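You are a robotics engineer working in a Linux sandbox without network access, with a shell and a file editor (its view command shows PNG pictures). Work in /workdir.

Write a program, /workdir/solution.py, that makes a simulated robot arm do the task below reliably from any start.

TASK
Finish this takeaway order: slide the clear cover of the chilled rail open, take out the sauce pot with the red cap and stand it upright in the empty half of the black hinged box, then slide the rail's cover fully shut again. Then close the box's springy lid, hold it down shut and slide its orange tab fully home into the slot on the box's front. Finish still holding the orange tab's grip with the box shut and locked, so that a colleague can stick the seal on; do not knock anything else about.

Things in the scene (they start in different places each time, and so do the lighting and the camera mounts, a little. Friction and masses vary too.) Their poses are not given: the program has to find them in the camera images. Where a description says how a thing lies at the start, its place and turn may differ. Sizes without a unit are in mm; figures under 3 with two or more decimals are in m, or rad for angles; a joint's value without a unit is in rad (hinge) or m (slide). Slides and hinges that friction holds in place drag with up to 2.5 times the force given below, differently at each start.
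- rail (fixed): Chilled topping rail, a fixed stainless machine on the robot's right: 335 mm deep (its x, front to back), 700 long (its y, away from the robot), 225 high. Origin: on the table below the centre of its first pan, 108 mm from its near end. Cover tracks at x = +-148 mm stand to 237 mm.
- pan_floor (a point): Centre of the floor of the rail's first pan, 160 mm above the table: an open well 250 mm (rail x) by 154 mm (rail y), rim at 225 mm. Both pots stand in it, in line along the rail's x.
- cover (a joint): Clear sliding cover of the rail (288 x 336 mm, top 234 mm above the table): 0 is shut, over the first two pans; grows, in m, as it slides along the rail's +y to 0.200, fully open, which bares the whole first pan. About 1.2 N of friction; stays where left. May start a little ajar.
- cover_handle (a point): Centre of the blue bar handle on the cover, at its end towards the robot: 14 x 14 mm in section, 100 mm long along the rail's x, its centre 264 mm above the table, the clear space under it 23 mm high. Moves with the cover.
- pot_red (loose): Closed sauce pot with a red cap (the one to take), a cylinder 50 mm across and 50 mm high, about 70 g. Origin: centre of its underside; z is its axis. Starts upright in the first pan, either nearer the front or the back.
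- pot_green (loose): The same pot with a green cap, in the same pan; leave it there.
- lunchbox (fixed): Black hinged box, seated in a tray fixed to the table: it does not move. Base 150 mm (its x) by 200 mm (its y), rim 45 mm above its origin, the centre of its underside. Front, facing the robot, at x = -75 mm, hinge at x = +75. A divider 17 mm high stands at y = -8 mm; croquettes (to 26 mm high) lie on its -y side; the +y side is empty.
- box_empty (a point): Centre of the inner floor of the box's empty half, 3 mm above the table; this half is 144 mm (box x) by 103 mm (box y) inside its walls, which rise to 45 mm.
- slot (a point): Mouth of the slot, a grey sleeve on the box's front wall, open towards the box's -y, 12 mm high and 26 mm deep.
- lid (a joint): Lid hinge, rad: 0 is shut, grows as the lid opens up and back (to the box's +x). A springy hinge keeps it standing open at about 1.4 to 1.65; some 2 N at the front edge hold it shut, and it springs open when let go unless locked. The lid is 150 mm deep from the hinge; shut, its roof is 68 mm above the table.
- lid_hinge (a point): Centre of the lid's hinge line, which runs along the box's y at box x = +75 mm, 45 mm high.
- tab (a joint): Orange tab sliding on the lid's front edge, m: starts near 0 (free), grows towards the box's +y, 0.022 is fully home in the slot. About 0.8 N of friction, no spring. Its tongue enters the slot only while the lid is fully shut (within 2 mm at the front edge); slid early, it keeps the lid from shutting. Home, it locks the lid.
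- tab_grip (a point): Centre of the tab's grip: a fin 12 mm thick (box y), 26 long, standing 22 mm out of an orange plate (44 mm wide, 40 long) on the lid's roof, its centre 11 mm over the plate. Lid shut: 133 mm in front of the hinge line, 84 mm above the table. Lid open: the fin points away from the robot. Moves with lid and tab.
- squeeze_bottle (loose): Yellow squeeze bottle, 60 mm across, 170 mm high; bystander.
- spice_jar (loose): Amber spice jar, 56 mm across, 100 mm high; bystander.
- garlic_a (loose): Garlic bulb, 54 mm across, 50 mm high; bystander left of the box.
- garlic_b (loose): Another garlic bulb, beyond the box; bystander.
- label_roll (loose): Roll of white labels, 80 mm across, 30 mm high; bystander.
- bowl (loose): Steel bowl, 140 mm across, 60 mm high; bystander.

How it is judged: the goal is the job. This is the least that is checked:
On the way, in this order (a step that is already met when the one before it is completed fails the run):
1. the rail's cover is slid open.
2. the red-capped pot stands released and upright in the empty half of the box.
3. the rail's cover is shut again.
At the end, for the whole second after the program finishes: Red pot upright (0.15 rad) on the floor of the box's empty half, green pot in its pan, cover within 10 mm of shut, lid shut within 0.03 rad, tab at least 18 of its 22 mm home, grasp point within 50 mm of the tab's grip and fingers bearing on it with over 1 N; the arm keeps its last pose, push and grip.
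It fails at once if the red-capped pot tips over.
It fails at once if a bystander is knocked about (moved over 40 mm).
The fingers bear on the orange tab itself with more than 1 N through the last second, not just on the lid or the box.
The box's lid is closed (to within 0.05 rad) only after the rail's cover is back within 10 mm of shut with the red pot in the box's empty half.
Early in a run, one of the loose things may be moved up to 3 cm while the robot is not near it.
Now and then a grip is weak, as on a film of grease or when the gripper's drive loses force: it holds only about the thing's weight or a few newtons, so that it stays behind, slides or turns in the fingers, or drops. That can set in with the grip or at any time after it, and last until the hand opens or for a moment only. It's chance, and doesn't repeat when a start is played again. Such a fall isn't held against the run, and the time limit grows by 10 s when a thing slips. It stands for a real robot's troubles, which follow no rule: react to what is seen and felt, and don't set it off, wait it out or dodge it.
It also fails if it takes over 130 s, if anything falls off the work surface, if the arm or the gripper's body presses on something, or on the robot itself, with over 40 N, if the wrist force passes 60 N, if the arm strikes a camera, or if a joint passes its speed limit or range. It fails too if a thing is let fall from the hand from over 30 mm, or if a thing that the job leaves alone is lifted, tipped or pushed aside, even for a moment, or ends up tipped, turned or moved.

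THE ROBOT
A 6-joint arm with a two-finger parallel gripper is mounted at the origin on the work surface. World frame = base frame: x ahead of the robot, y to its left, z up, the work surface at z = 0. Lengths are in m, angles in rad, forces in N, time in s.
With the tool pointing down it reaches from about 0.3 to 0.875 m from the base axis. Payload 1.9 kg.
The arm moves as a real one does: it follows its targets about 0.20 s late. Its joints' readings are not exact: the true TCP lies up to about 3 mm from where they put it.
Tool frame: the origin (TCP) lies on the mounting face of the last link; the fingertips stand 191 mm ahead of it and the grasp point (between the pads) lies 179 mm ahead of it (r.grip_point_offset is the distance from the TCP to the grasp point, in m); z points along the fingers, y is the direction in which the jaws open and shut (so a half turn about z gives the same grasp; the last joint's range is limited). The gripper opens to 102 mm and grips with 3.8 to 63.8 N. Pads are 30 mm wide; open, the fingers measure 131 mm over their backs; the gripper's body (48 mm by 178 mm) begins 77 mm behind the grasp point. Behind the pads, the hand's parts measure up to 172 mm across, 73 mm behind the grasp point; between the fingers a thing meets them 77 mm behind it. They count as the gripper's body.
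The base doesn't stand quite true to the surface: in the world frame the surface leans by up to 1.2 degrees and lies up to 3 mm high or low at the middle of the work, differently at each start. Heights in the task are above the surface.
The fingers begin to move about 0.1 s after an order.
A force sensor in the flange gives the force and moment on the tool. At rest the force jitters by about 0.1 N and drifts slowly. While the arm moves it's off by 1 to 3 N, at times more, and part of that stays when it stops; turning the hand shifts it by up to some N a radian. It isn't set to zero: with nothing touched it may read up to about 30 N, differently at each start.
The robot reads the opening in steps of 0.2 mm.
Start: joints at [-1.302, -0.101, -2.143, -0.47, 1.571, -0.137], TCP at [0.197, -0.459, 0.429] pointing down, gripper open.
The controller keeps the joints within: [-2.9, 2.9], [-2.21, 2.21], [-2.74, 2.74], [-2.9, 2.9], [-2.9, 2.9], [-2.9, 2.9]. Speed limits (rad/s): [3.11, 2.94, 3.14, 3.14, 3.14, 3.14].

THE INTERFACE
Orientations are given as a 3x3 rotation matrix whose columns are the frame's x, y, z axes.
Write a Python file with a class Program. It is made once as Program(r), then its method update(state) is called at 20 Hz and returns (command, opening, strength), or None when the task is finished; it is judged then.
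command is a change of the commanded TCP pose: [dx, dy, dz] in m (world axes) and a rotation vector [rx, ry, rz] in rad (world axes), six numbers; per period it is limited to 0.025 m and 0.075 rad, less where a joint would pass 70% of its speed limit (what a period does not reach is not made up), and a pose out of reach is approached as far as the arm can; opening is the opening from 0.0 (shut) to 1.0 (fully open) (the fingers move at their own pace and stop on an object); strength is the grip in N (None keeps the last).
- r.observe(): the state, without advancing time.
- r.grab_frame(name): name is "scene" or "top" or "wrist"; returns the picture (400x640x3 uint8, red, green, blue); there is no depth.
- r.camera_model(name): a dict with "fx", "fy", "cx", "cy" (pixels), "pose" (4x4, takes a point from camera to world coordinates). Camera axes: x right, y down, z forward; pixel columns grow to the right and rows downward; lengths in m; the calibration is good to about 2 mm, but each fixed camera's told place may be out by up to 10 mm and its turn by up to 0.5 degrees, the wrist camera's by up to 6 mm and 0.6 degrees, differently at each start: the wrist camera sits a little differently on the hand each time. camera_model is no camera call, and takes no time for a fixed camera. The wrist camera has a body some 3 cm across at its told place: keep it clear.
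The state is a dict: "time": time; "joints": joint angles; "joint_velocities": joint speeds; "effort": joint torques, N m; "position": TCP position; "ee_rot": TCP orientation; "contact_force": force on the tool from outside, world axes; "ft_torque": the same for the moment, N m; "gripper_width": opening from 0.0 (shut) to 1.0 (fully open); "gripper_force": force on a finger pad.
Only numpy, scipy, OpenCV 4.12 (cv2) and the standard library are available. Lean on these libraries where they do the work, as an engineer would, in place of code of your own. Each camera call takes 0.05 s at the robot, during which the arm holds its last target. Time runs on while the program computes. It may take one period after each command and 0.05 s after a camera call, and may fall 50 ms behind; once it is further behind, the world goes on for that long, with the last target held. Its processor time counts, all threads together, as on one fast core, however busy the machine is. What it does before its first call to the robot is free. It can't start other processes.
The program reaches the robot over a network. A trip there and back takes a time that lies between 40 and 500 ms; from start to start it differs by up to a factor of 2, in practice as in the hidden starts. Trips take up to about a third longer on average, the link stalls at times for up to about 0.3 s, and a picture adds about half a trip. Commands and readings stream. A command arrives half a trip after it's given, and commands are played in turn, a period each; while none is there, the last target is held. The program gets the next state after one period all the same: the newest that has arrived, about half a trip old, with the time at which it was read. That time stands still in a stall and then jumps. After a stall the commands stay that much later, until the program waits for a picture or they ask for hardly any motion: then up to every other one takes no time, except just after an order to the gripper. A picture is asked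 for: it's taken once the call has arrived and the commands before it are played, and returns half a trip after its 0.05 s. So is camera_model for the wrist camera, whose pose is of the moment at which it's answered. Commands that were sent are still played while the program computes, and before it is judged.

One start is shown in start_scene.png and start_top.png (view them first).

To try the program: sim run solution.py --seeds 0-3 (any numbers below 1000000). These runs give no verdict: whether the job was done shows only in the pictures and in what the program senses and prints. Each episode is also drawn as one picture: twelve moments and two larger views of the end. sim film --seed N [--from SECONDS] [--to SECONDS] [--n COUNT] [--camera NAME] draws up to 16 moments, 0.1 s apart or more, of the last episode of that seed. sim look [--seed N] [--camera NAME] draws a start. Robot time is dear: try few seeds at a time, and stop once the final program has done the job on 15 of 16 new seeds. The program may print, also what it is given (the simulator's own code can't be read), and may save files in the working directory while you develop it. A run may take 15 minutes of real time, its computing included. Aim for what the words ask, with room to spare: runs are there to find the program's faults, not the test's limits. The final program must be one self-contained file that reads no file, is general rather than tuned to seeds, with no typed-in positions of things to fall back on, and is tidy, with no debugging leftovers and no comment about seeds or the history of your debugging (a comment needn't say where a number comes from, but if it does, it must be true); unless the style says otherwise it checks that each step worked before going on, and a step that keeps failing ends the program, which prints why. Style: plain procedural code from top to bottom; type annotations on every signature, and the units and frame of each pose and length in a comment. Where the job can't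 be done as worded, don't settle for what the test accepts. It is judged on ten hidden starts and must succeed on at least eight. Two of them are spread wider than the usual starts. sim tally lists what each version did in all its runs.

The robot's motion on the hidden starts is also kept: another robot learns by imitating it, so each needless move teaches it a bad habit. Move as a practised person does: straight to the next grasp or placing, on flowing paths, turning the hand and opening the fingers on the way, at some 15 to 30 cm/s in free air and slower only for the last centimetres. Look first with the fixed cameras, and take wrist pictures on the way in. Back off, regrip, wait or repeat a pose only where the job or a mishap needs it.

View /workdir/start_scene.png

View /workdir/start_top.png

```bash
cd /workdir; ls -la; sim --help; sim run --help; sim look --help; sim film --help; nproc; python3 -c "import cv2,scipy,numpy;print(cv2.__version__,scipy.__version__,numpy.__version__)"
```

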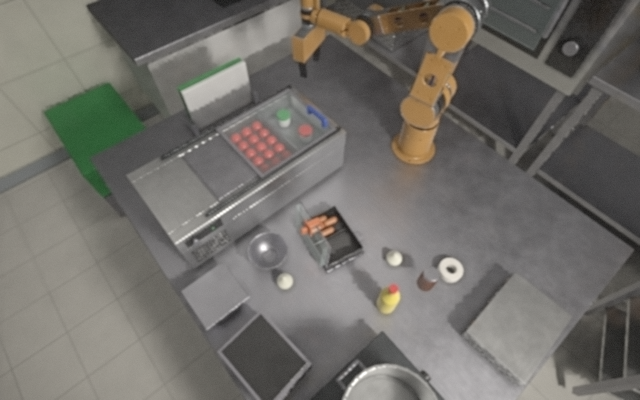

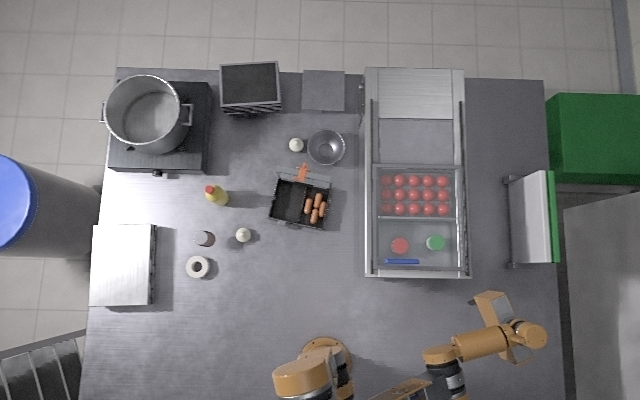

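```text
total 664
drwxr-xr-x  3 agent agent   4096 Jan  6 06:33 .
drwxr-xr-x 23 root  root    4096 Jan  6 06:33 ..
drwxr-xr-x  2 agent agent   4096 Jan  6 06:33 pics
-rw-r--r--  1 agent agent 328485 Jan  1  1970 start_scene.png
-rw-r--r--  1 agent agent 332338 Jan  1  1970 start_top.png
usage: sim [-h] {run,look,film,tally} ...

positional arguments:
  {run,look,film,tally}

options:
  -h, --help            show this help message and exit
usage: sim run [-h] [--seeds SEEDS] [--film] program

positional arguments:
  program

options:
  -h, --help     show this help message and exit
  --seeds SEEDS
  --film
usage: sim look [-h] [--seed SEED] [--camera CAMERA]

options:
  -h, --help       show this help message and exit
  --seed SEED
  --camera CAMERA
usage: sim film [-h] [--seed SEED] [--from START] [--to STOP] [--n N]
                [--camera CAMERA]

options:
  -h, --help       show this help message and exit
  --seed SEED
  --from START
  --to STOP
  --n N
  --camera CAMERA
4
4.12.0 1.16.1 2.3.5
```

```bash
cd /workdir; mkdir -p d; cat > probe.py <<'E'
import numpy as np, cv2, pickle, time, os
class Program:
    def __init__(s,r):
        s.r=r
        st=r.observe(); print(st, r.grip_point_offset, [a for a in dir(r) if not a.startswith('_')])
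        o={}
        for n in ['scene','top','wrist']:
            o[n]=(r.grab_frame(n), r.camera_model(n)); print(n,o[n][1], r.observe()['time'])
        o['st']=st
        pickle.dump(o,open('d/p%d.pkl'%int(time.time()*1000),'wb'))
    def update(s,st): return None
E
sim run probe.py --seeds 0-0; ls d pics; for i in 1 2 3; do sim look --seed $i; done; ls pics
```

```text
seed 0: ran (2.84 s)
  peaks (forces smoothed over 0.04 s; joint_speed as a share of its limit): {'wrist_N': 0.02, 'joint_speed': 0.0}
  printed:
    {'time': 0.0, 'joints': array([-1.30199885, -0.10128784, -2.14341405, -0.46977257,  1.5708014 ,
           -0.13700568]), 'joint_velocities': array([ 1.67536688e-03, -7.90679340e-04, -3.25933421e-03, -4.67291220e-05,
           -2.07278266e-03,  1.42759879e-04]), 'effort': array([-1.15187379e-01, -1.82831470e+01,  1.93612038e+01, -4.52557493e+00,
           -5.10607448e-03,  1.88959103e-03]), 'position': array([ 0.19733533, -0.45919307,  0.42878541]), 'ee_rot': array([[ 3.94756493e-01, -9.18785690e-01, -4.08687002e-04],
           [-9.18784487e-01, -3.94756645e-01,  1.50273912e-03],
           [-1.54202711e-03, -2.17720748e-04, -9.99998787e-01]]), 'contact_force': array([ 2.98673874,  5.35977134, -8.95332897]), 'ft_torque': array([ 0.17165851, -0.01782511,  0.04774054]), 'gripper_force': 0.0, 'gripper_width': 0.9999215378579835} 0.1794 ['PlanningError', 'camera_model', 'grab_frame', 'grip_point_offset', 'observe']
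    scene {'fx': 368.5364826357068, 'fy': 368.5364826357068, 'cx': 319.8931897808251, 'cy': 196.639342644002, 'pose': array([[-0.76004766,  0.55684645, -0.3350367 ,  0.97273806],
           [ 0.649651  ,  0.66434053, -0.36960147,  0.49514753],
           [ 0.01676719, -0.49857165, -0.86668631,  1.26344585],
           [ 0.        ,  0.        ,  0.        ,  1.        ]])} 0.2667
    top {'fx': 395.2781873767975, 'fy': 395.2781873767975, 'cx': 320.9325671464809, 'cy': 203.51388716074277, 'pose': array([[ 0.0080684 , -0.98492651,  0.17278503,  0.33443821],
           [-0.99991218, -0.00612997,  0.01174942,  0.01193697],
           [-0.01051315, -0.17286465, -0.98488948,  1.46119754],
           [ 0.        ,  0.        ,  0.        ,  1.        ]])} 0.7
    wrist {'fx': 365.0045764629748, 'fy': 365.0045764629748, 'cx': 314.98415738888167, 'cy': 201.47804658599802, 'pose': array([[-0.91885505, -0.38101306, -0.10263747,  0.21089788],
           [-0.39459303,  0.88635318,  0.24222793, -0.53679588],
           [-0.00131896,  0.26307239, -0.9647752 ,  0.41005467],
           [ 0.        ,  0.        ,  0.        ,  1.        ]])} 1.4
1 run
d:
p1799217217373.pkl

pics:
picture: /workdir/pics/look_1.png
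picture: /workdir/pics/look_2.png
picture: /workdir/pics/look_3.png
look_1.png
look_2.png
look_3.png
```

```bash
cd /workdir; python3 -c "
import pickle,cv2,glob,numpy as np
o=pickle.load(open(glob.glob('d/*.pkl')[0],'rb'))
for n in ['scene','top','wrist']: cv2.imwrite('d/%s.png'%n,o[n][0][...,::-1])
cv2.imwrite('d/a.png',cv2.resize(o['top'][0][50:300,220:500,::-1],None,fx=4.5,fy=4.5,interpolation=cv2.INTER_CUBIC))
cv2.imwrite('d/b.png',cv2.resize(o['scene'][0][60:320,110:430,::-1],None,fx=4,fy=4,interpolation=cv2.INTER_CUBIC))
st=o['st'];T=np.eye(4);T[:3,:3]=st['ee_rot'];T[:3,3]=st['position'];print(np.linalg.inv(T)@o['wrist'][1]['pose'])
"; python3 -c "
import cv2
print(cv2.imread('/workdir/pics/look_1.png').shape)"
```

View /workdir/d/a.png

View /workdir/d/b.png

View /workdir/d/wrist.png

View /workdir/pics/look_1.png

```text
[[-1.76006881e-04 -9.65180599e-01 -2.61584365e-01  7.66830419e-02]
 [ 9.99999378e-01  1.18260044e-04 -1.10919883e-03  1.81772205e-02]
 [ 1.10151217e-03 -2.61584398e-01  9.65179978e-01  1.86085524e-02]
 [ 0.00000000e+00  0.00000000e+00  0.00000000e+00  1.00000000e+00]]
(400, 640, 3)
```

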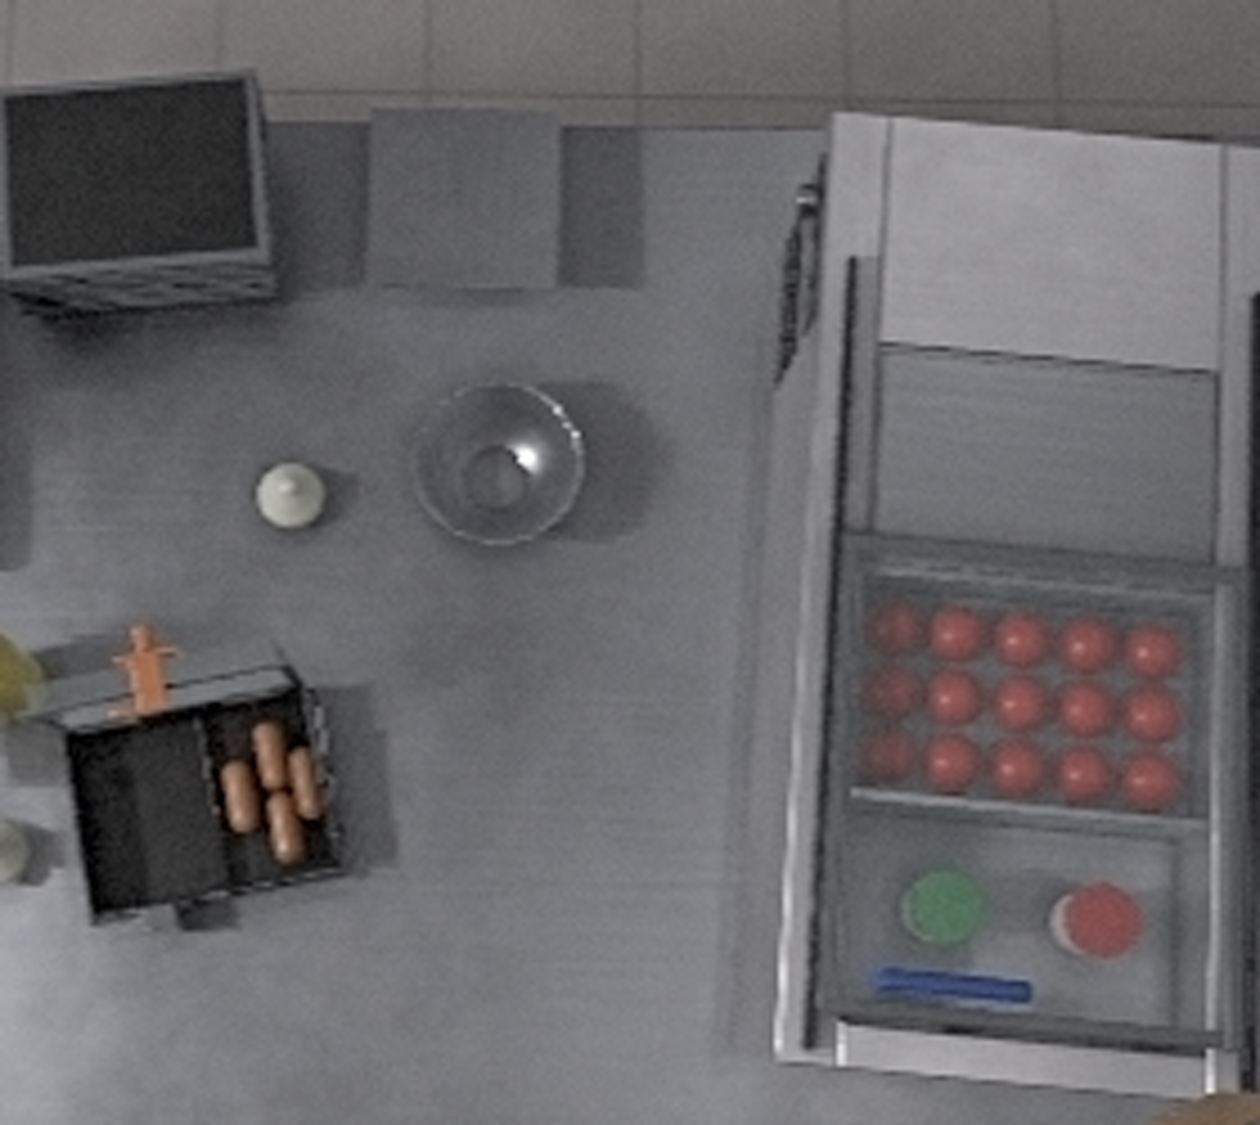

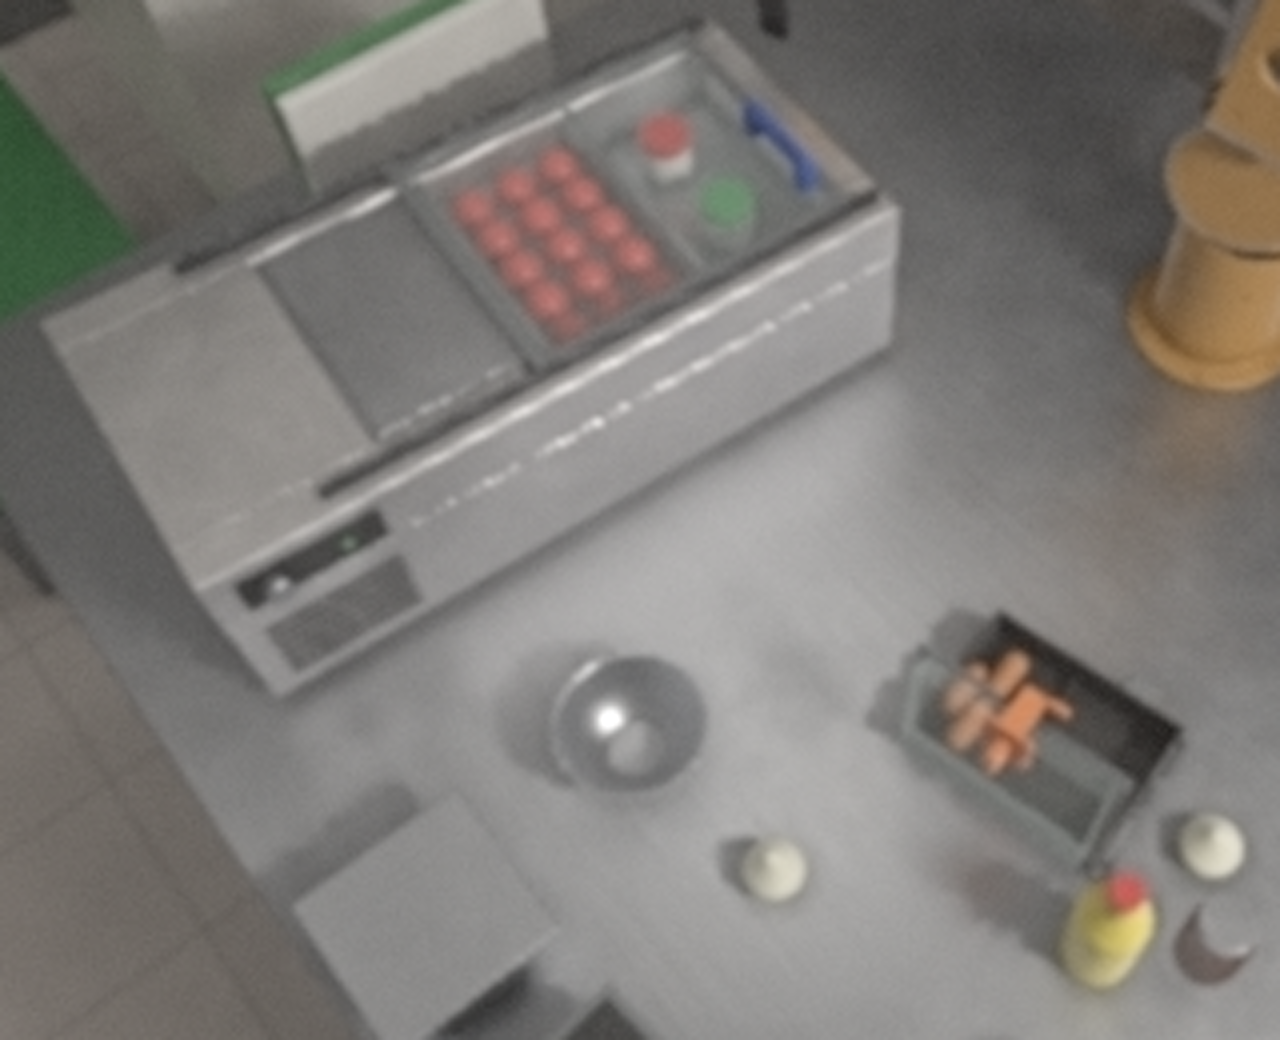

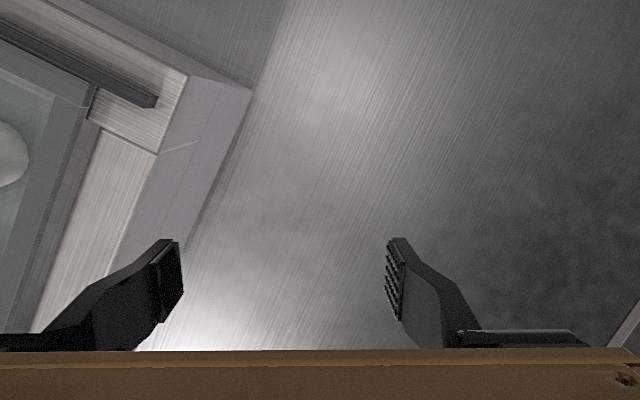

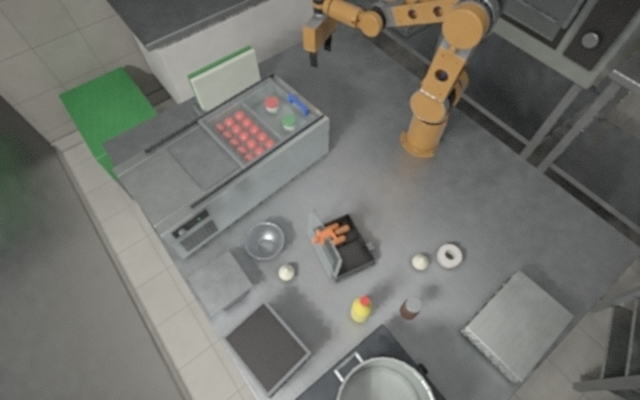

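```bash
cd /workdir; rm d/*; sed -i 's/print(st, .*//; s/; print(n,o\[n\].*/; print(r.observe()["time"],end=" ")/; s/st=r.observe(); /st=r.observe()/' probe.py; sim run probe.py --seeds 0-11 | grep -v peaks | tr '\n' ' '; cat > lib.py <<'E'
import pickle,glob,cv2,numpy as np
P=[pickle.load(open(f,'rb')) for f in sorted(glob.glob('/workdir/d/p*.pkl'))]
def mont(ims,n):
    ims=list(ims)
    while len(ims)%n: ims.append(np.zeros_like(ims[0]))
    return np.vstack([np.hstack(ims[i:i+n]) for i in range(0,len(ims),n)])
def save(f,im): cv2.imwrite('/workdir/d/'+f+'.png',im[...,::-1] if im.ndim==3 else im)
E
python3 -c "
from lib import *
np.set_printoptions(precision=4,suppress=True,linewidth=150)
save('a',mont([cv2.resize(o['top'][0][60:330,170:510],None,fx=1.5,fy=1.5) for o in P],4))
save('b',mont([o['scene'][0][20:370,80:520] for o in P],4))
save('c',mont([o['wrist'][0] for o in P],3))
for o in P:
  st=o['st'];T=np.eye(4);T[:3,:3]=st['ee_rot'];T[:3,3]=st['position'];X=np.linalg.inv(T)@o['wrist'][1]['pose'];print(X[:3,3],X[:3,2],[round(o['wrist'][1][k],1) for k in ['fx','cx','cy']],o['top'][1]['pose'][:3,3],o['scene'][1]['pose'][:3,3],st['joints'])
"
```

View /workdir/d/a.png

View /workdir/d/b.png

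View /workdir/d/c.png

```text
seed 0: ran (2.84 s)   printed:     0.2667 0.7 1.4  seed 1: ran (3.17 s)   printed:     0.35 0.8667 1.725  seed 2: ran (2.66 s)   printed:     0.2917 0.6583 1.2583  seed 3: ran (3.7 s)   printed:     0.45 1.1833 2.2083  seed 4: ran (3.13 s)   printed:     0.3833 0.875 1.7  seed 5: ran (3.74 s)   printed:     0.525 1.2 2.2333  seed 6: ran (3.31 s)   printed:     0.375 0.9083 1.85  seed 7: ran (3.31 s)   printed:     0.4 0.975 1.8583  seed 8: ran (3.93 s)   printed:     0.5 1.1917 2.4333  seed 9: ran (3.48 s)   printed:     0.4583 1.0417 2.0083  seed 10: ran (3.25 s)   printed:     0.375 0.875 1.8  seed 11: ran (3.03 s)   printed:     0.3417 0.8167 1.5417  12 run [0.0767 0.0182 0.0186] [-0.2616 -0.0011  0.9652] [365.0, 315.0, 201.5] [0.3344 0.0119 1.4612] [0.9727 0.4951 1.2634] [-1.302  -0.1013 -2.1434 -0.4698  1.5708 -0.137 ]
[0.0767 0.0182 0.0186] [-0.2616 -0.0011  0.9652] [365.0, 315.0, 201.5] [ 0.3246 -0.0002  1.4413] [0.9391 0.5213 1.2539] [-1.302  -0.1009 -2.1434 -0.4698  1.5708 -0.137 ]
[0.0767 0.0182 0.0186] [-0.2616 -0.0011  0.9652] [365.0, 315.0, 201.5] [0.3522 0.052  1.4408] [0.9789 0.5325 1.2449] [-1.302  -0.1013 -2.1434 -0.4698  1.5708 -0.137 ]
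[0.0767 0.0182 0.0186] [-0.2616 -0.0011  0.9652] [365.0, 315.0, 201.5] [0.3289 0.0081 1.4683] [0.937  0.5321 1.2555] [-1.302  -0.1009 -2.1434 -0.4698  1.5708 -0.137 ]
[0.0767 0.0182 0.0186] [-0.2616 -0.0011  0.9652] [365.0, 315.0, 201.5] [0.363  0.0258 1.4648] [0.9995 0.5332 1.2411] [-1.302  -0.1009 -2.1434 -0.4698  1.5708 -0.137 ]
[0.0767 0.0182 0.0186] [-0.2616 -0.0011  0.9652] [365.0, 315.0, 201.5] [0.3348 0.0029 1.4671] [0.9868 0.5113 1.258 ] [-1.302  -0.1013 -2.1426 -0.4698  1.5708 -0.137 ]
[0.0767 0.0182 0.0186] [-0.2616 -0.0011  0.9652] [365.0, 315.0, 201.5] [0.3448 0.029  1.4434] [0.9932 0.5361 1.2582] [-1.302  -0.1009 -2.1434 -0.4698  1.5708 -0.137 ]
[0.0767 0.0182 0.0186] [-0.2615 -0.0011  0.9652] [365.0, 315.0, 201.5] [0.2986 0.004  1.4455] [0.9348 0.4989 1.2411] [-1.302  -0.1013 -2.1426 -0.4698  1.5708 -0.137 ]
[0.0767 0.0182 0.0186] [-0.2616 -0.0011  0.9652] [365.0, 315.0, 201.5] [0.3406 0.0431 1.4763] [0.9827 0.5527 1.243 ] [-1.302  -0.1009 -2.1434 -0.4698  1.5708 -0.137 ]
[0.0767 0.0182 0.0186] [-0.2615 -0.0011  0.9652] [365.0, 315.0, 201.5] [0.3282 0.0392 1.4687] [0.9437 0.5335 1.2577] [-1.302  -0.1013 -2.1426 -0.4698  1.5708 -0.137 ]
[0.0767 0.0182 0.0186] [-0.2616 -0.0011  0.9652] [365.0, 315.0, 201.5] [0.3469 0.0079 1.4634] [0.9998 0.5167 1.2315] [-1.302  -0.1013 -2.1434 -0.4698  1.5708 -0.137 ]
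[0.0767 0.0182 0.0186] [-0.2615 -0.0011  0.9652] [365.0, 315.0, 201.5] [0.3673 0.0359 1.4582] [0.9579 0.5404 1.2476] [-1.302  -0.1013 -2.1426 -0.4698  1.5708 -0.137 ]
```

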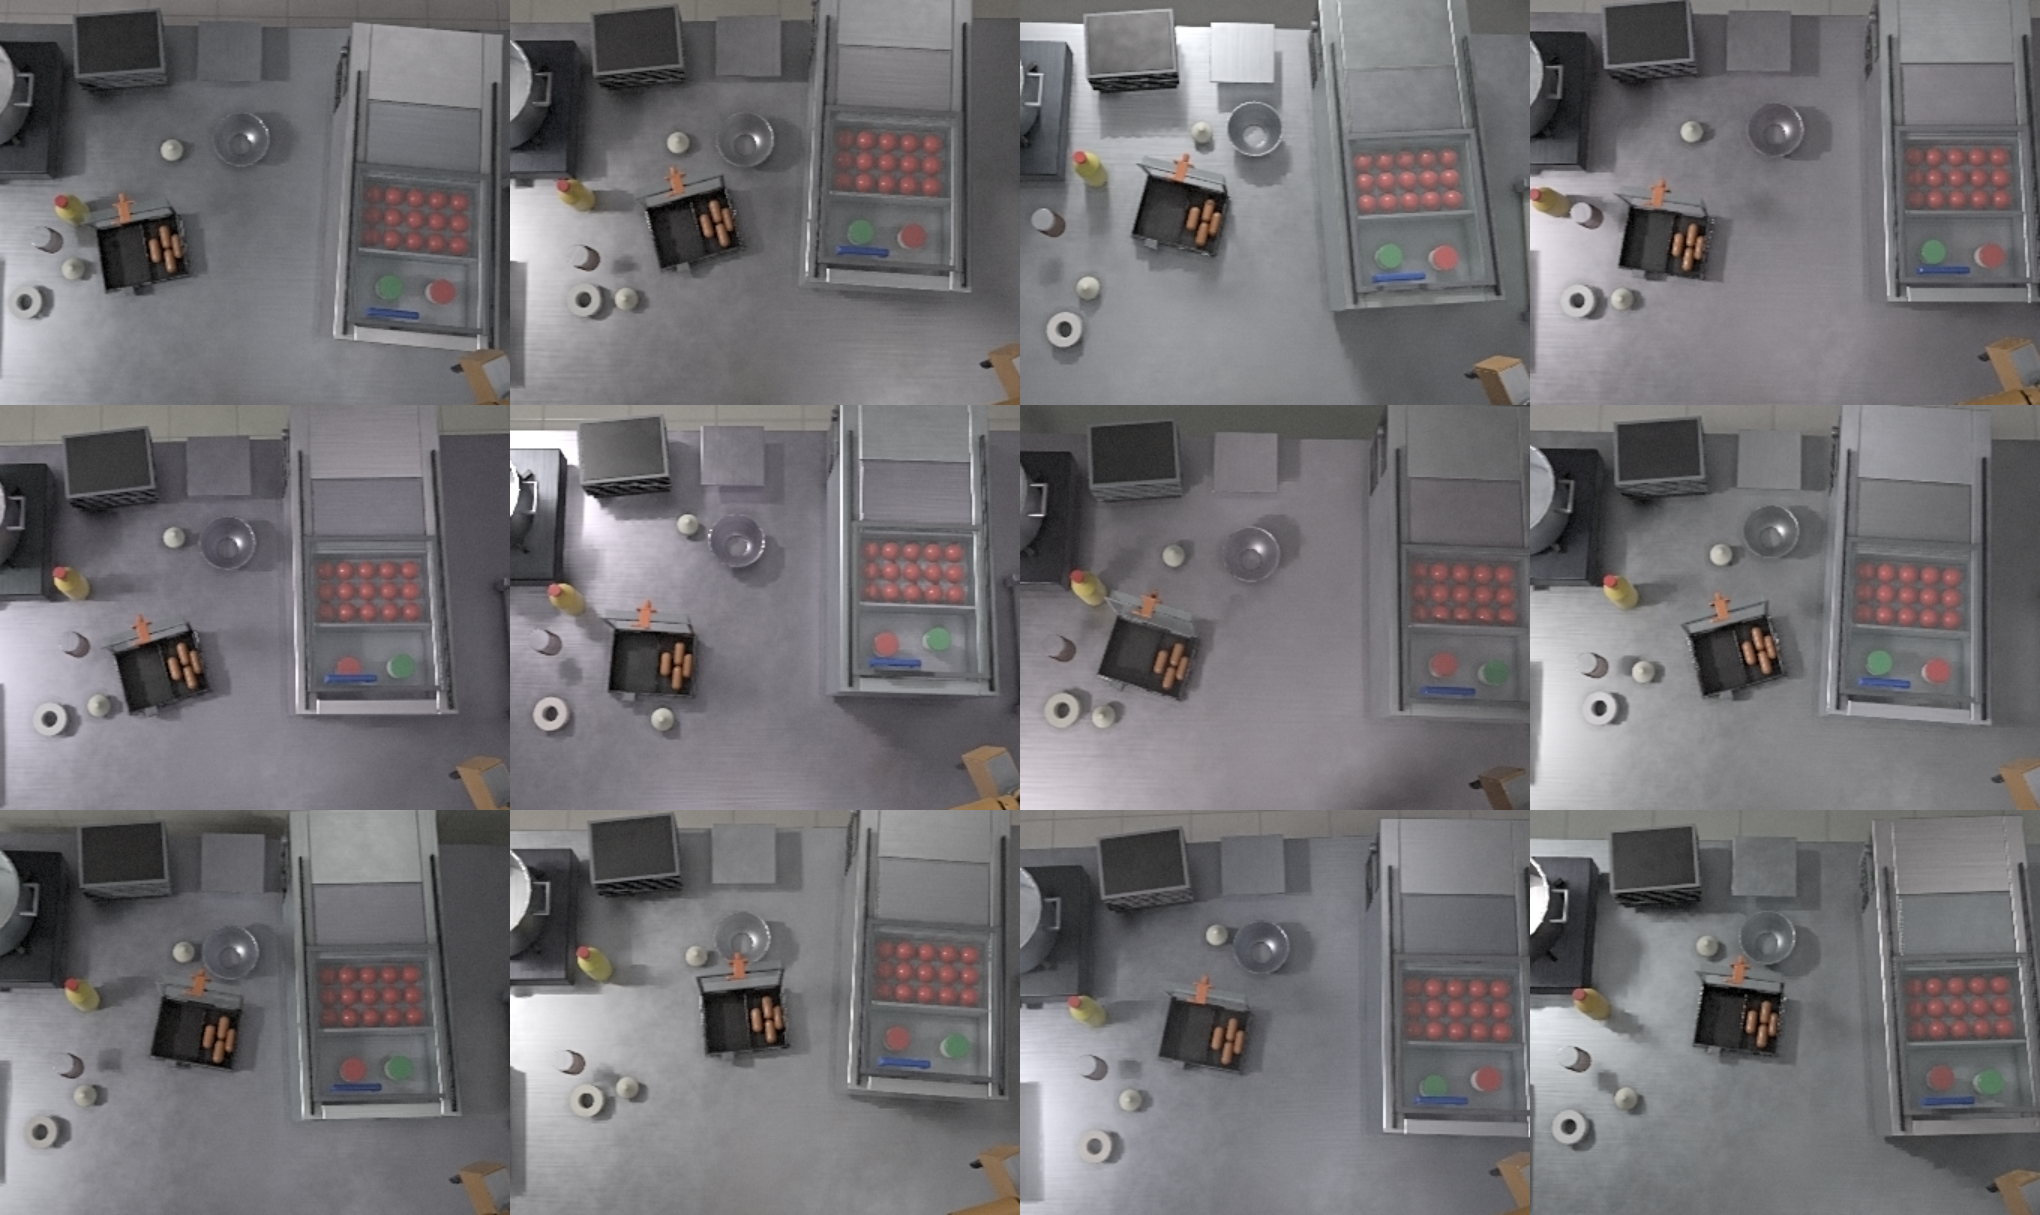

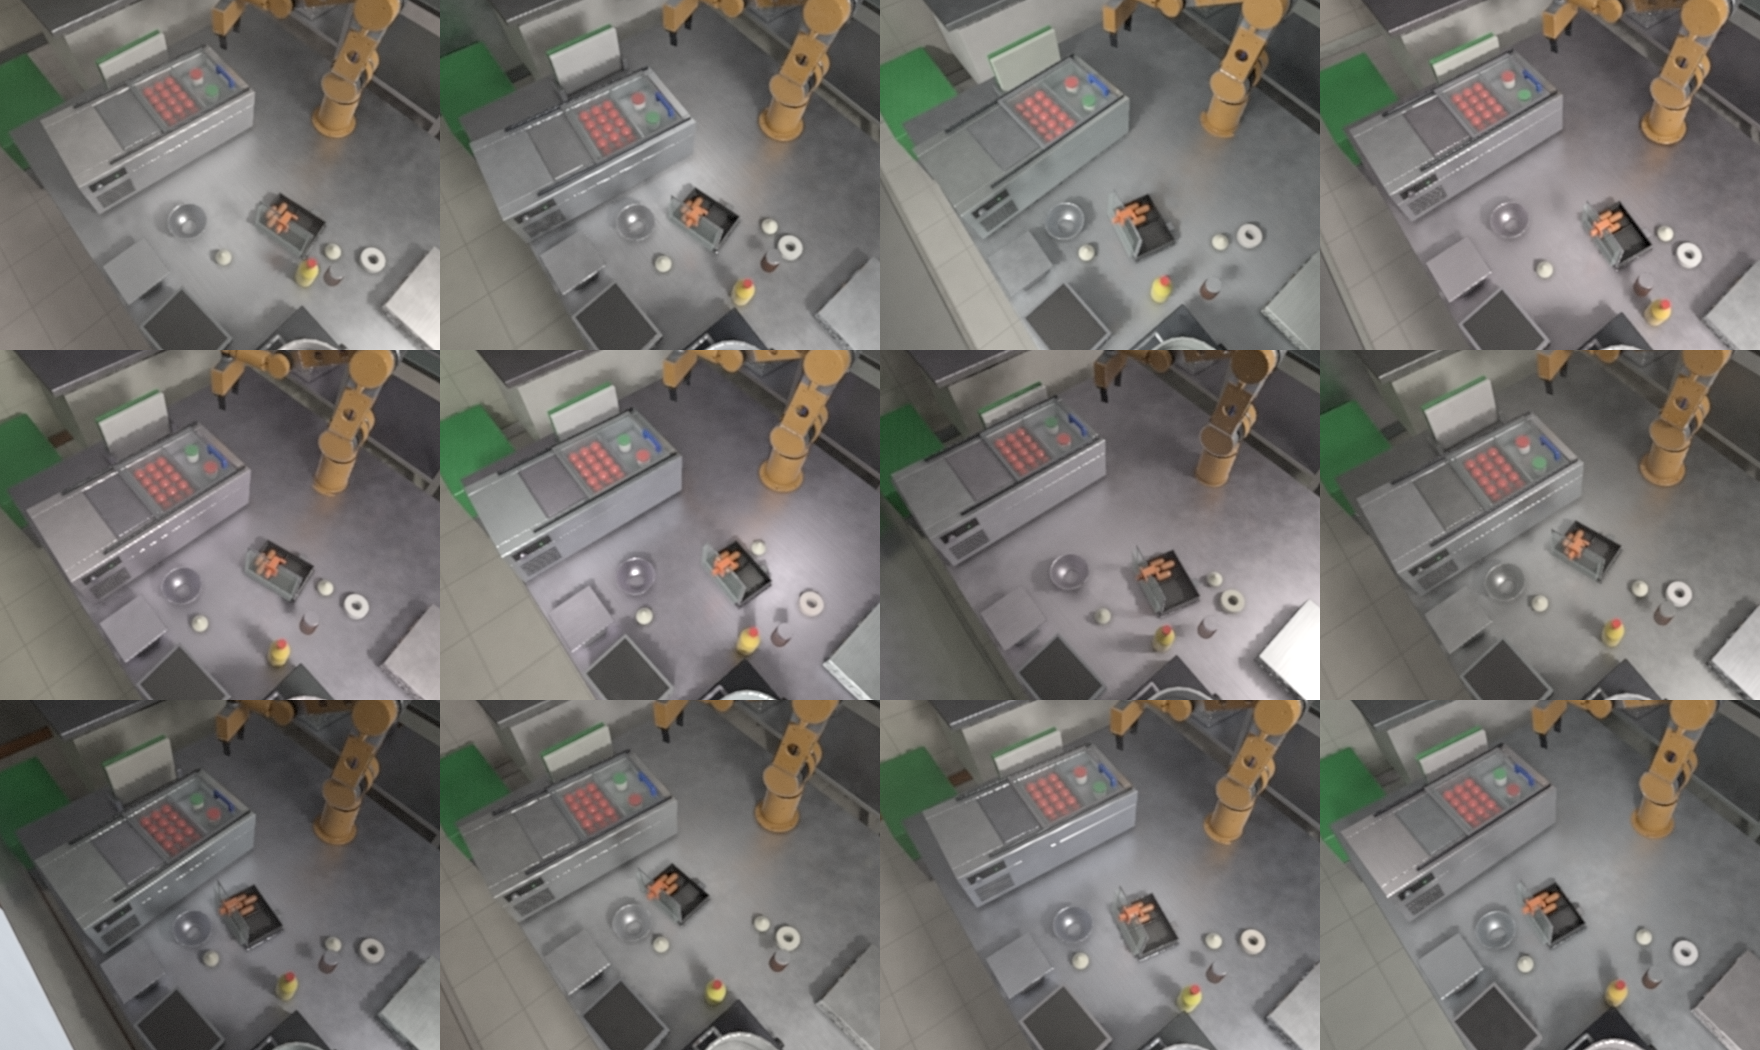

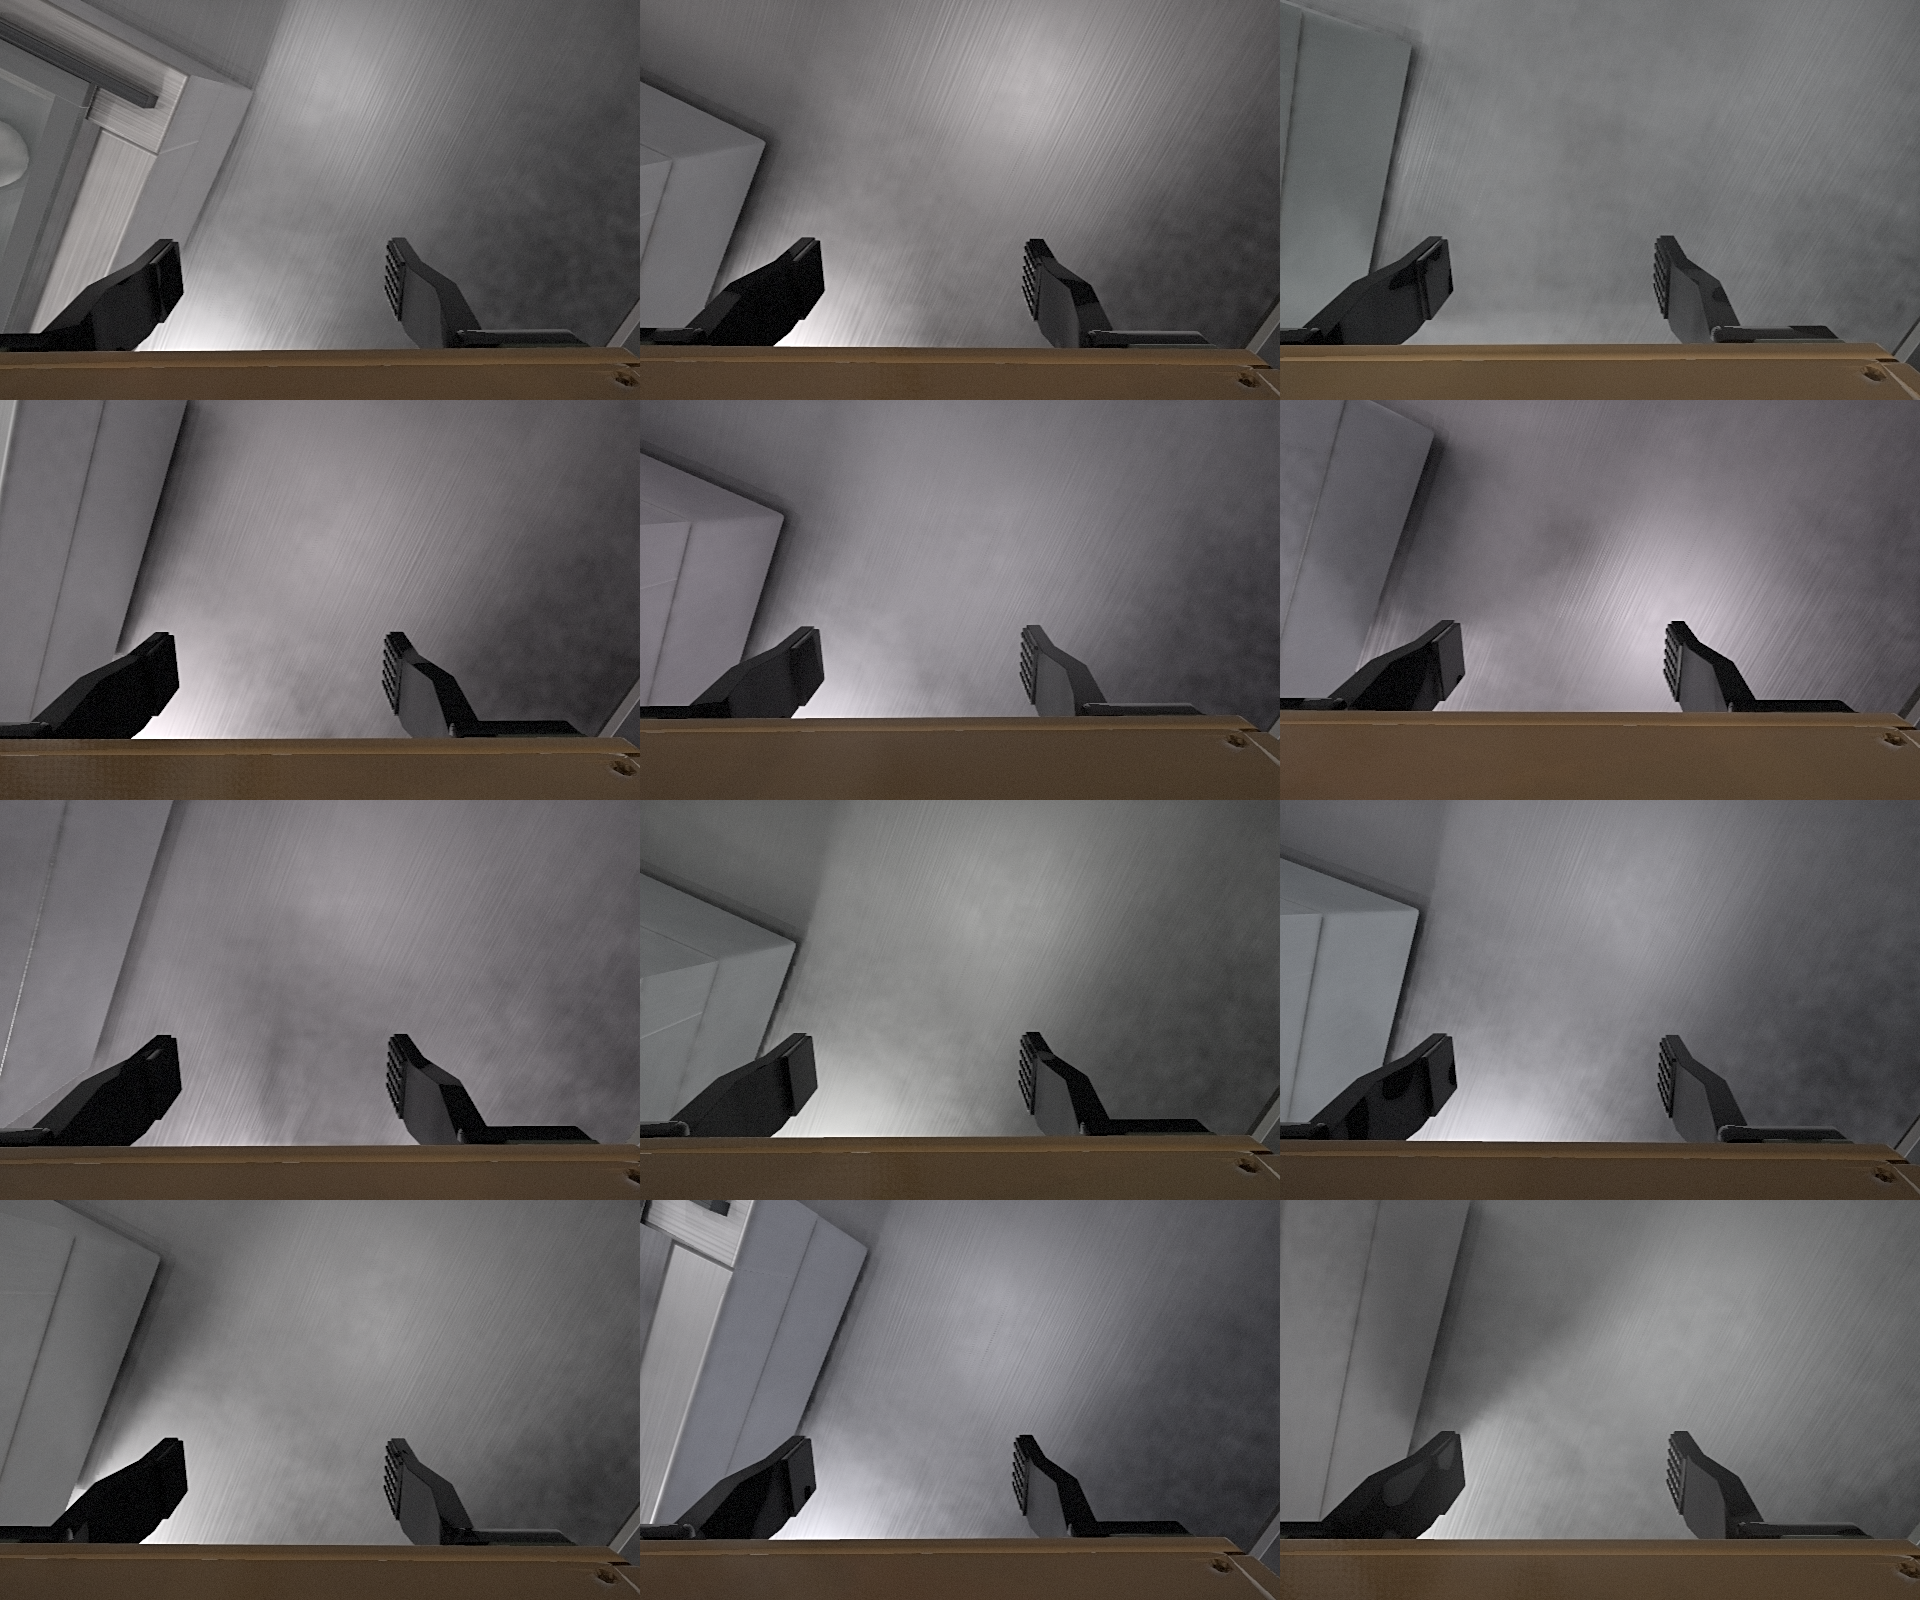

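```bash
cd /workdir; cat > base.py <<'E'
import numpy as np, cv2, pickle, time
from scipy.spatial.transform import Rotation as Rot
DT=.05; GRIP=.1794
def rz(a): return Rot.from_euler('z',a).as_matrix()
def hand(yaw,lean=0.): return rz(yaw)@Rot.from_euler('y',-lean).as_matrix()@np.diag([1.,-1,-1])
def project(cam,p):
    T=cam['pose'];q=(np.asarray(p)-T[:3,3])@T[:3,:3]
    return np.stack([cam['fx']*q[...,0]/q[...,2]+cam['cx'],cam['fy']*q[...,1]/q[...,2]+cam['cy']],-1)
def lift(cam,uv,z):
    T=cam['pose'];uv=np.asarray(uv,float)
    d=np.stack([(uv[...,0]-cam['cx'])/cam['fx'],(uv[...,1]-cam['cy'])/cam['fy'],np.ones(uv.shape[:-1])],-1)@T[:3,:3].T
    return T[:3,3]+d*((z-T[2,3])/d[...,2:3])
def plan(img,cam,z,x0,x1,y0,y1,s):
    X,Y=np.meshgrid(np.arange(x0,x1,s),np.arange(y0,y1,s),indexing='ij')
    uv=project(cam,np.stack([X,Y,np.full_like(X,z)],-1)).astype(np.float32)
    return cv2.remap(img,uv[...,0],uv[...,1],cv2.INTER_LINEAR,borderMode=cv2.BORDER_REPLICATE)
def find_handle(img,cam):
    f=img.astype(int);m=((f[...,2]-np.maximum(f[...,0],f[...,1]))>.25*f[...,2])&(f[...,2]>50)
    n,l,st,c=cv2.connectedComponentsWithStats(m.astype(np.uint8));best=None
    for i in range(1,n):
        if st[i,4]<30: continue
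        p=lift(cam,np.argwhere(l==i)[:,::-1],.266)[:,:2]
        w,v=np.linalg.eigh(np.cov(p.T));L=np.sqrt(12*w)
        e=abs(L[1]-.1)+abs(L[0]-.017)
        if best is None or e<best[0]:
            a=v[:,0]*np.sign(v[0,0]);best=(e,p.mean(0),np.arctan2(a[1],a[0]),L)
    return best
def find_box(img,cam):
    s=.004;v=plan(img,cam,.035,.15,.9,-.35,.55,s).astype(np.float32)
    g=v.max(2);ref=np.median(g)
    orange=np.clip(((v[...,0]-v[...,2])/(g+10)-.15)/.2,0,1)
    dark=np.clip((.75-g/ref)/.25,0,1)
    F=np.dstack([np.maximum(dark,orange),orange]).astype(np.float32)
    X,Y=np.meshgrid(np.arange(-38,39)*s,np.arange(-38,39)*s,indexing='ij');best=None
    for a in np.radians(np.arange(-44,45,2)):
        x=X*np.cos(a)+Y*np.sin(a);y=-X*np.sin(a)+Y*np.cos(a)
        ins=(abs(x)<.075)&(abs(y)<.1);ring=(x>-.1)&(x<.075)&(abs(y)<.125)&~ins
        cro=(abs(x)<.055)&(y<-.02)&(y>-.09);emp=(abs(x)<.06)&(y>0)&(y<.09)
        T=np.dstack([ins/ins.sum()-ring/ring.sum(),.5*(cro/cro.sum()-emp/emp.sum())]).astype(np.float32)
        _,sc,_,(j,i)=cv2.minMaxLoc(cv2.matchTemplate(F,T,cv2.TM_CCORR))
        if best is None or sc>best[0]: best=(sc,np.array([.15+(i+38)*s,-.35+(j+38)*s]),a)
    return best
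class Base:
    def __init__(s,r):
        s.r=r;s.st=r.observe();s.R=s.st['ee_rot'].copy();s.p=s.st['position']+s.R[:,2]*GRIP
        s.op=1.;s.F=20.;s.log=[];s.pics=[];s.tag='';s.g=s.run()
    def update(s,st):
        s.st=st;s.log.append((st,s.p.copy(),s.R.copy(),s.op,s.tag));c=next(s.g,None)
        if c is None: pickle.dump((s.log,s.pics),open('d/e%d.pkl'%int(time.time()*1000),'wb'))
        return c
    def step(s,p,R):
        c=np.r_[(p-R[:,2]*GRIP)-(s.p-s.R[:,2]*GRIP),Rot.from_matrix(R@s.R.T).as_rotvec()];s.p=p;s.R=R
        yield c,s.op,s.F
    def wait(s,t):
        for _ in range(round(t/DT)): yield from s.step(s.p,s.R)
    def move(s,p,R=None,v=.2,lin=False):
        p=np.array(p,float);R=s.R if R is None else R;p0,R0=s.p,s.R;w=Rot.from_matrix(R@R0.T).as_rotvec()
        n=int(max(np.linalg.norm(p-p0)/v,np.linalg.norm(w)/.7,.3)/DT)
        for k in range(1,n+1):
            u=k/n
            if not lin: u=u*u*(3-2*u)
            yield from s.step(p0+(p-p0)*u,Rot.from_rotvec(w*u).as_matrix()@R0)
    def snap(s,n,tag=''):
        im=s.r.grab_frame(n);st=s.r.observe();cam=s.r.camera_model(n);s.pics.append((n,tag,im,cam,st));return im,cam
E
python3 -c "
from lib import *;from base import *
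np.set_printoptions(precision=3,suppress=True)
for o in P: print(find_handle(*o['top']),find_box(*o['top']))
"
cat base.py > ex1.py; cat >> ex1.py <<'E'
class Program(Base):
    def run(s):
        im,cam=s.snap('top');s.snap('wrist','start')
        _,h,a,_=find_handle(im,cam);_,b,ba=find_box(im,cam)
        A=rz(a);B=rz(ba);h=np.r_[h,0];b=np.r_[b,0]
        R=hand(a-np.pi/2)
        s.tag='go'
        yield from s.move(s.p+[0,0,.08])
        for d in [(0.03,0,.36),(0.03,0,.32)]:
            yield from s.move(h+A@d,R);yield from s.wait(.5);s.snap('wrist','handle')
        for d,l in [((-.05,.04,.28),0),((-.03,.04,.24),.35),((-.06,0,.22),.35),((0.04,0,.26),0),((0.09,0,.23),0)]:
            yield from s.move(s.p*[1,1,0]+[0,0,max(s.p[2],.26)])
            yield from s.move((b+B@d)*[1,1,0]+[0,0,s.p[2]],hand(ba,l))
            yield from s.move(b+B@d,hand(ba,l));yield from s.wait(.5);s.snap('wrist','box')
        # side views of the box
        yield from s.move(b+B@(-.1,0,.3),hand(ba,.0))
        yield from s.move(b+B@(-.1,0,.12),hand(ba,.9));yield from s.wait(.5);s.snap('wrist','front');s.snap('scene')
        yield from s.move(b+B@(-.1,0,.3),hand(ba,.0))
        yield from s.move(b+B@(0,.12,.27),hand(ba-1.2,.7));yield from s.wait(.5);s.snap('wrist','side')
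        yield from s.move(b+B@(-.1,0,.3),hand(ba,.0))
        s.op=0;s.tag='close'
        yield from s.move(b+B@(-.02,.04,.25));yield from s.wait(1);s.snap('wrist','shut')
        yield from s.move(b+B@(-.15,-.06,.25))
        yield from s.move(b+B@(-.15,-.06,.03));yield from s.wait(1);s.tag='press'
        f0=s.st['contact_force'][2]
        while s.st['contact_force'][2]-f0<6 and s.p[2]>-.01: yield from s.step(s.p-[0,0,.0002],s.R)
        yield from s.wait(1.5)
        yield from s.move(s.p+[0,0,.03])
E
sim run ex1.py --seeds 0-0; ls d pics
```

```text
(np.float64(0.0033977403927888065), array([ 0.35 , -0.304]), np.float64(-0.08839689110132269), array([0.014, 0.1  ])) (1.1125165224075317, array([0.486, 0.234]), np.float64(0.20943951023931956))
(np.float64(0.006008287464422359), array([ 0.466, -0.2  ]), np.float64(-0.07058172766489734), array([0.015, 0.096])) (1.162543535232544, array([0.538, 0.158]), np.float64(0.24434609527920614))
(np.float64(0.004643509402319156), array([ 0.427, -0.276]), np.float64(0.0750549235793729), array([0.013, 0.099])) (1.19166100025177, array([0.574, 0.186]), np.float64(-0.24434609527920614))
(np.float64(0.008884310216432505), array([ 0.415, -0.361]), np.float64(0.01780089336571764), array([0.013, 0.105])) (1.080572485923767, array([0.486, 0.246]), np.float64(-0.13962634015954636))
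(np.float64(0.0039669766992487445), array([ 0.434, -0.225]), np.float64(-0.021436683707855942), array([0.014, 0.099])) (1.1756441593170166, array([0.47 , 0.178]), np.float64(0.24434609527920614))
(np.float64(0.0037264342775523013), array([ 0.448, -0.302]), np.float64(-0.047238018430007), array([0.015, 0.101])) (1.1366708278656006, array([0.47 , 0.222]), np.float64(-0.10471975511965978))
(np.float64(0.005553629586332752), array([ 0.427, -0.383]), np.float64(-0.0186744991463083), array([0.013, 0.099])) (1.153428077697754, array([0.506, 0.254]), np.float64(-0.2792526803190927))
(np.float64(0.006113691172052266), array([ 0.424, -0.215]), np.float64(-0.039463382153005724), array([0.015, 0.096])) (1.1418778896331787, array([0.494, 0.094]), np.float64(0.3141592653589793))
(np.float64(0.007061378493934784), array([ 0.422, -0.237]), np.float64(0.025125738677516492), array([0.012, 0.098])) (1.1898221969604492, array([0.554, 0.102]), np.float64(-0.10471975511965978))
(np.float64(0.002842006428981421), array([ 0.437, -0.291]), np.float64(-0.07181056792293843), array([0.015, 0.101])) (1.1923518180847168, array([0.55, 0.03]), np.float64(0.10471975511965978))
(np.float64(0.009151949479249218), array([ 0.383, -0.329]), np.float64(-0.056620682472222066), array([0.013, 0.095])) (1.1093095541000366, array([0.562, 0.166]), np.float64(-0.24434609527920614))
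(np.float64(0.007332728882071999), array([ 0.419, -0.336]), np.float64(0.042518601973825045), array([0.013, 0.103])) (1.1822545528411865, array([0.61, 0.09]), np.float64(-0.10471975511965978))
seed 0: stopped at 37.89 s: the force at the wrist passed 60 N (37.89 s, 0.14 s of it while the program computed)
  peaks (forces smoothed over 0.04 s; joint_speed as a share of its limit): {'wrist_N': 60.25, 'joint_speed': 0.7}
seed 0 drawn, picture: /workdir/pics/film_14_0.png
1 run
d:
a.png
b.png
c.png
p1799217335867.pkl
p1799217336777.pkl
p1799217337090.pkl
p1799217337319.pkl
p1799217339733.pkl
p1799217340878.pkl
p1799217341018.pkl
p1799217341039.pkl
p1799217343571.pkl
p1799217344674.pkl
p1799217344725.pkl
p1799217344770.pkl

pics:
film_14_0.png
look_1.png
look_2.png
look_3.png
```

View /workdir/pics/film_14_0.png

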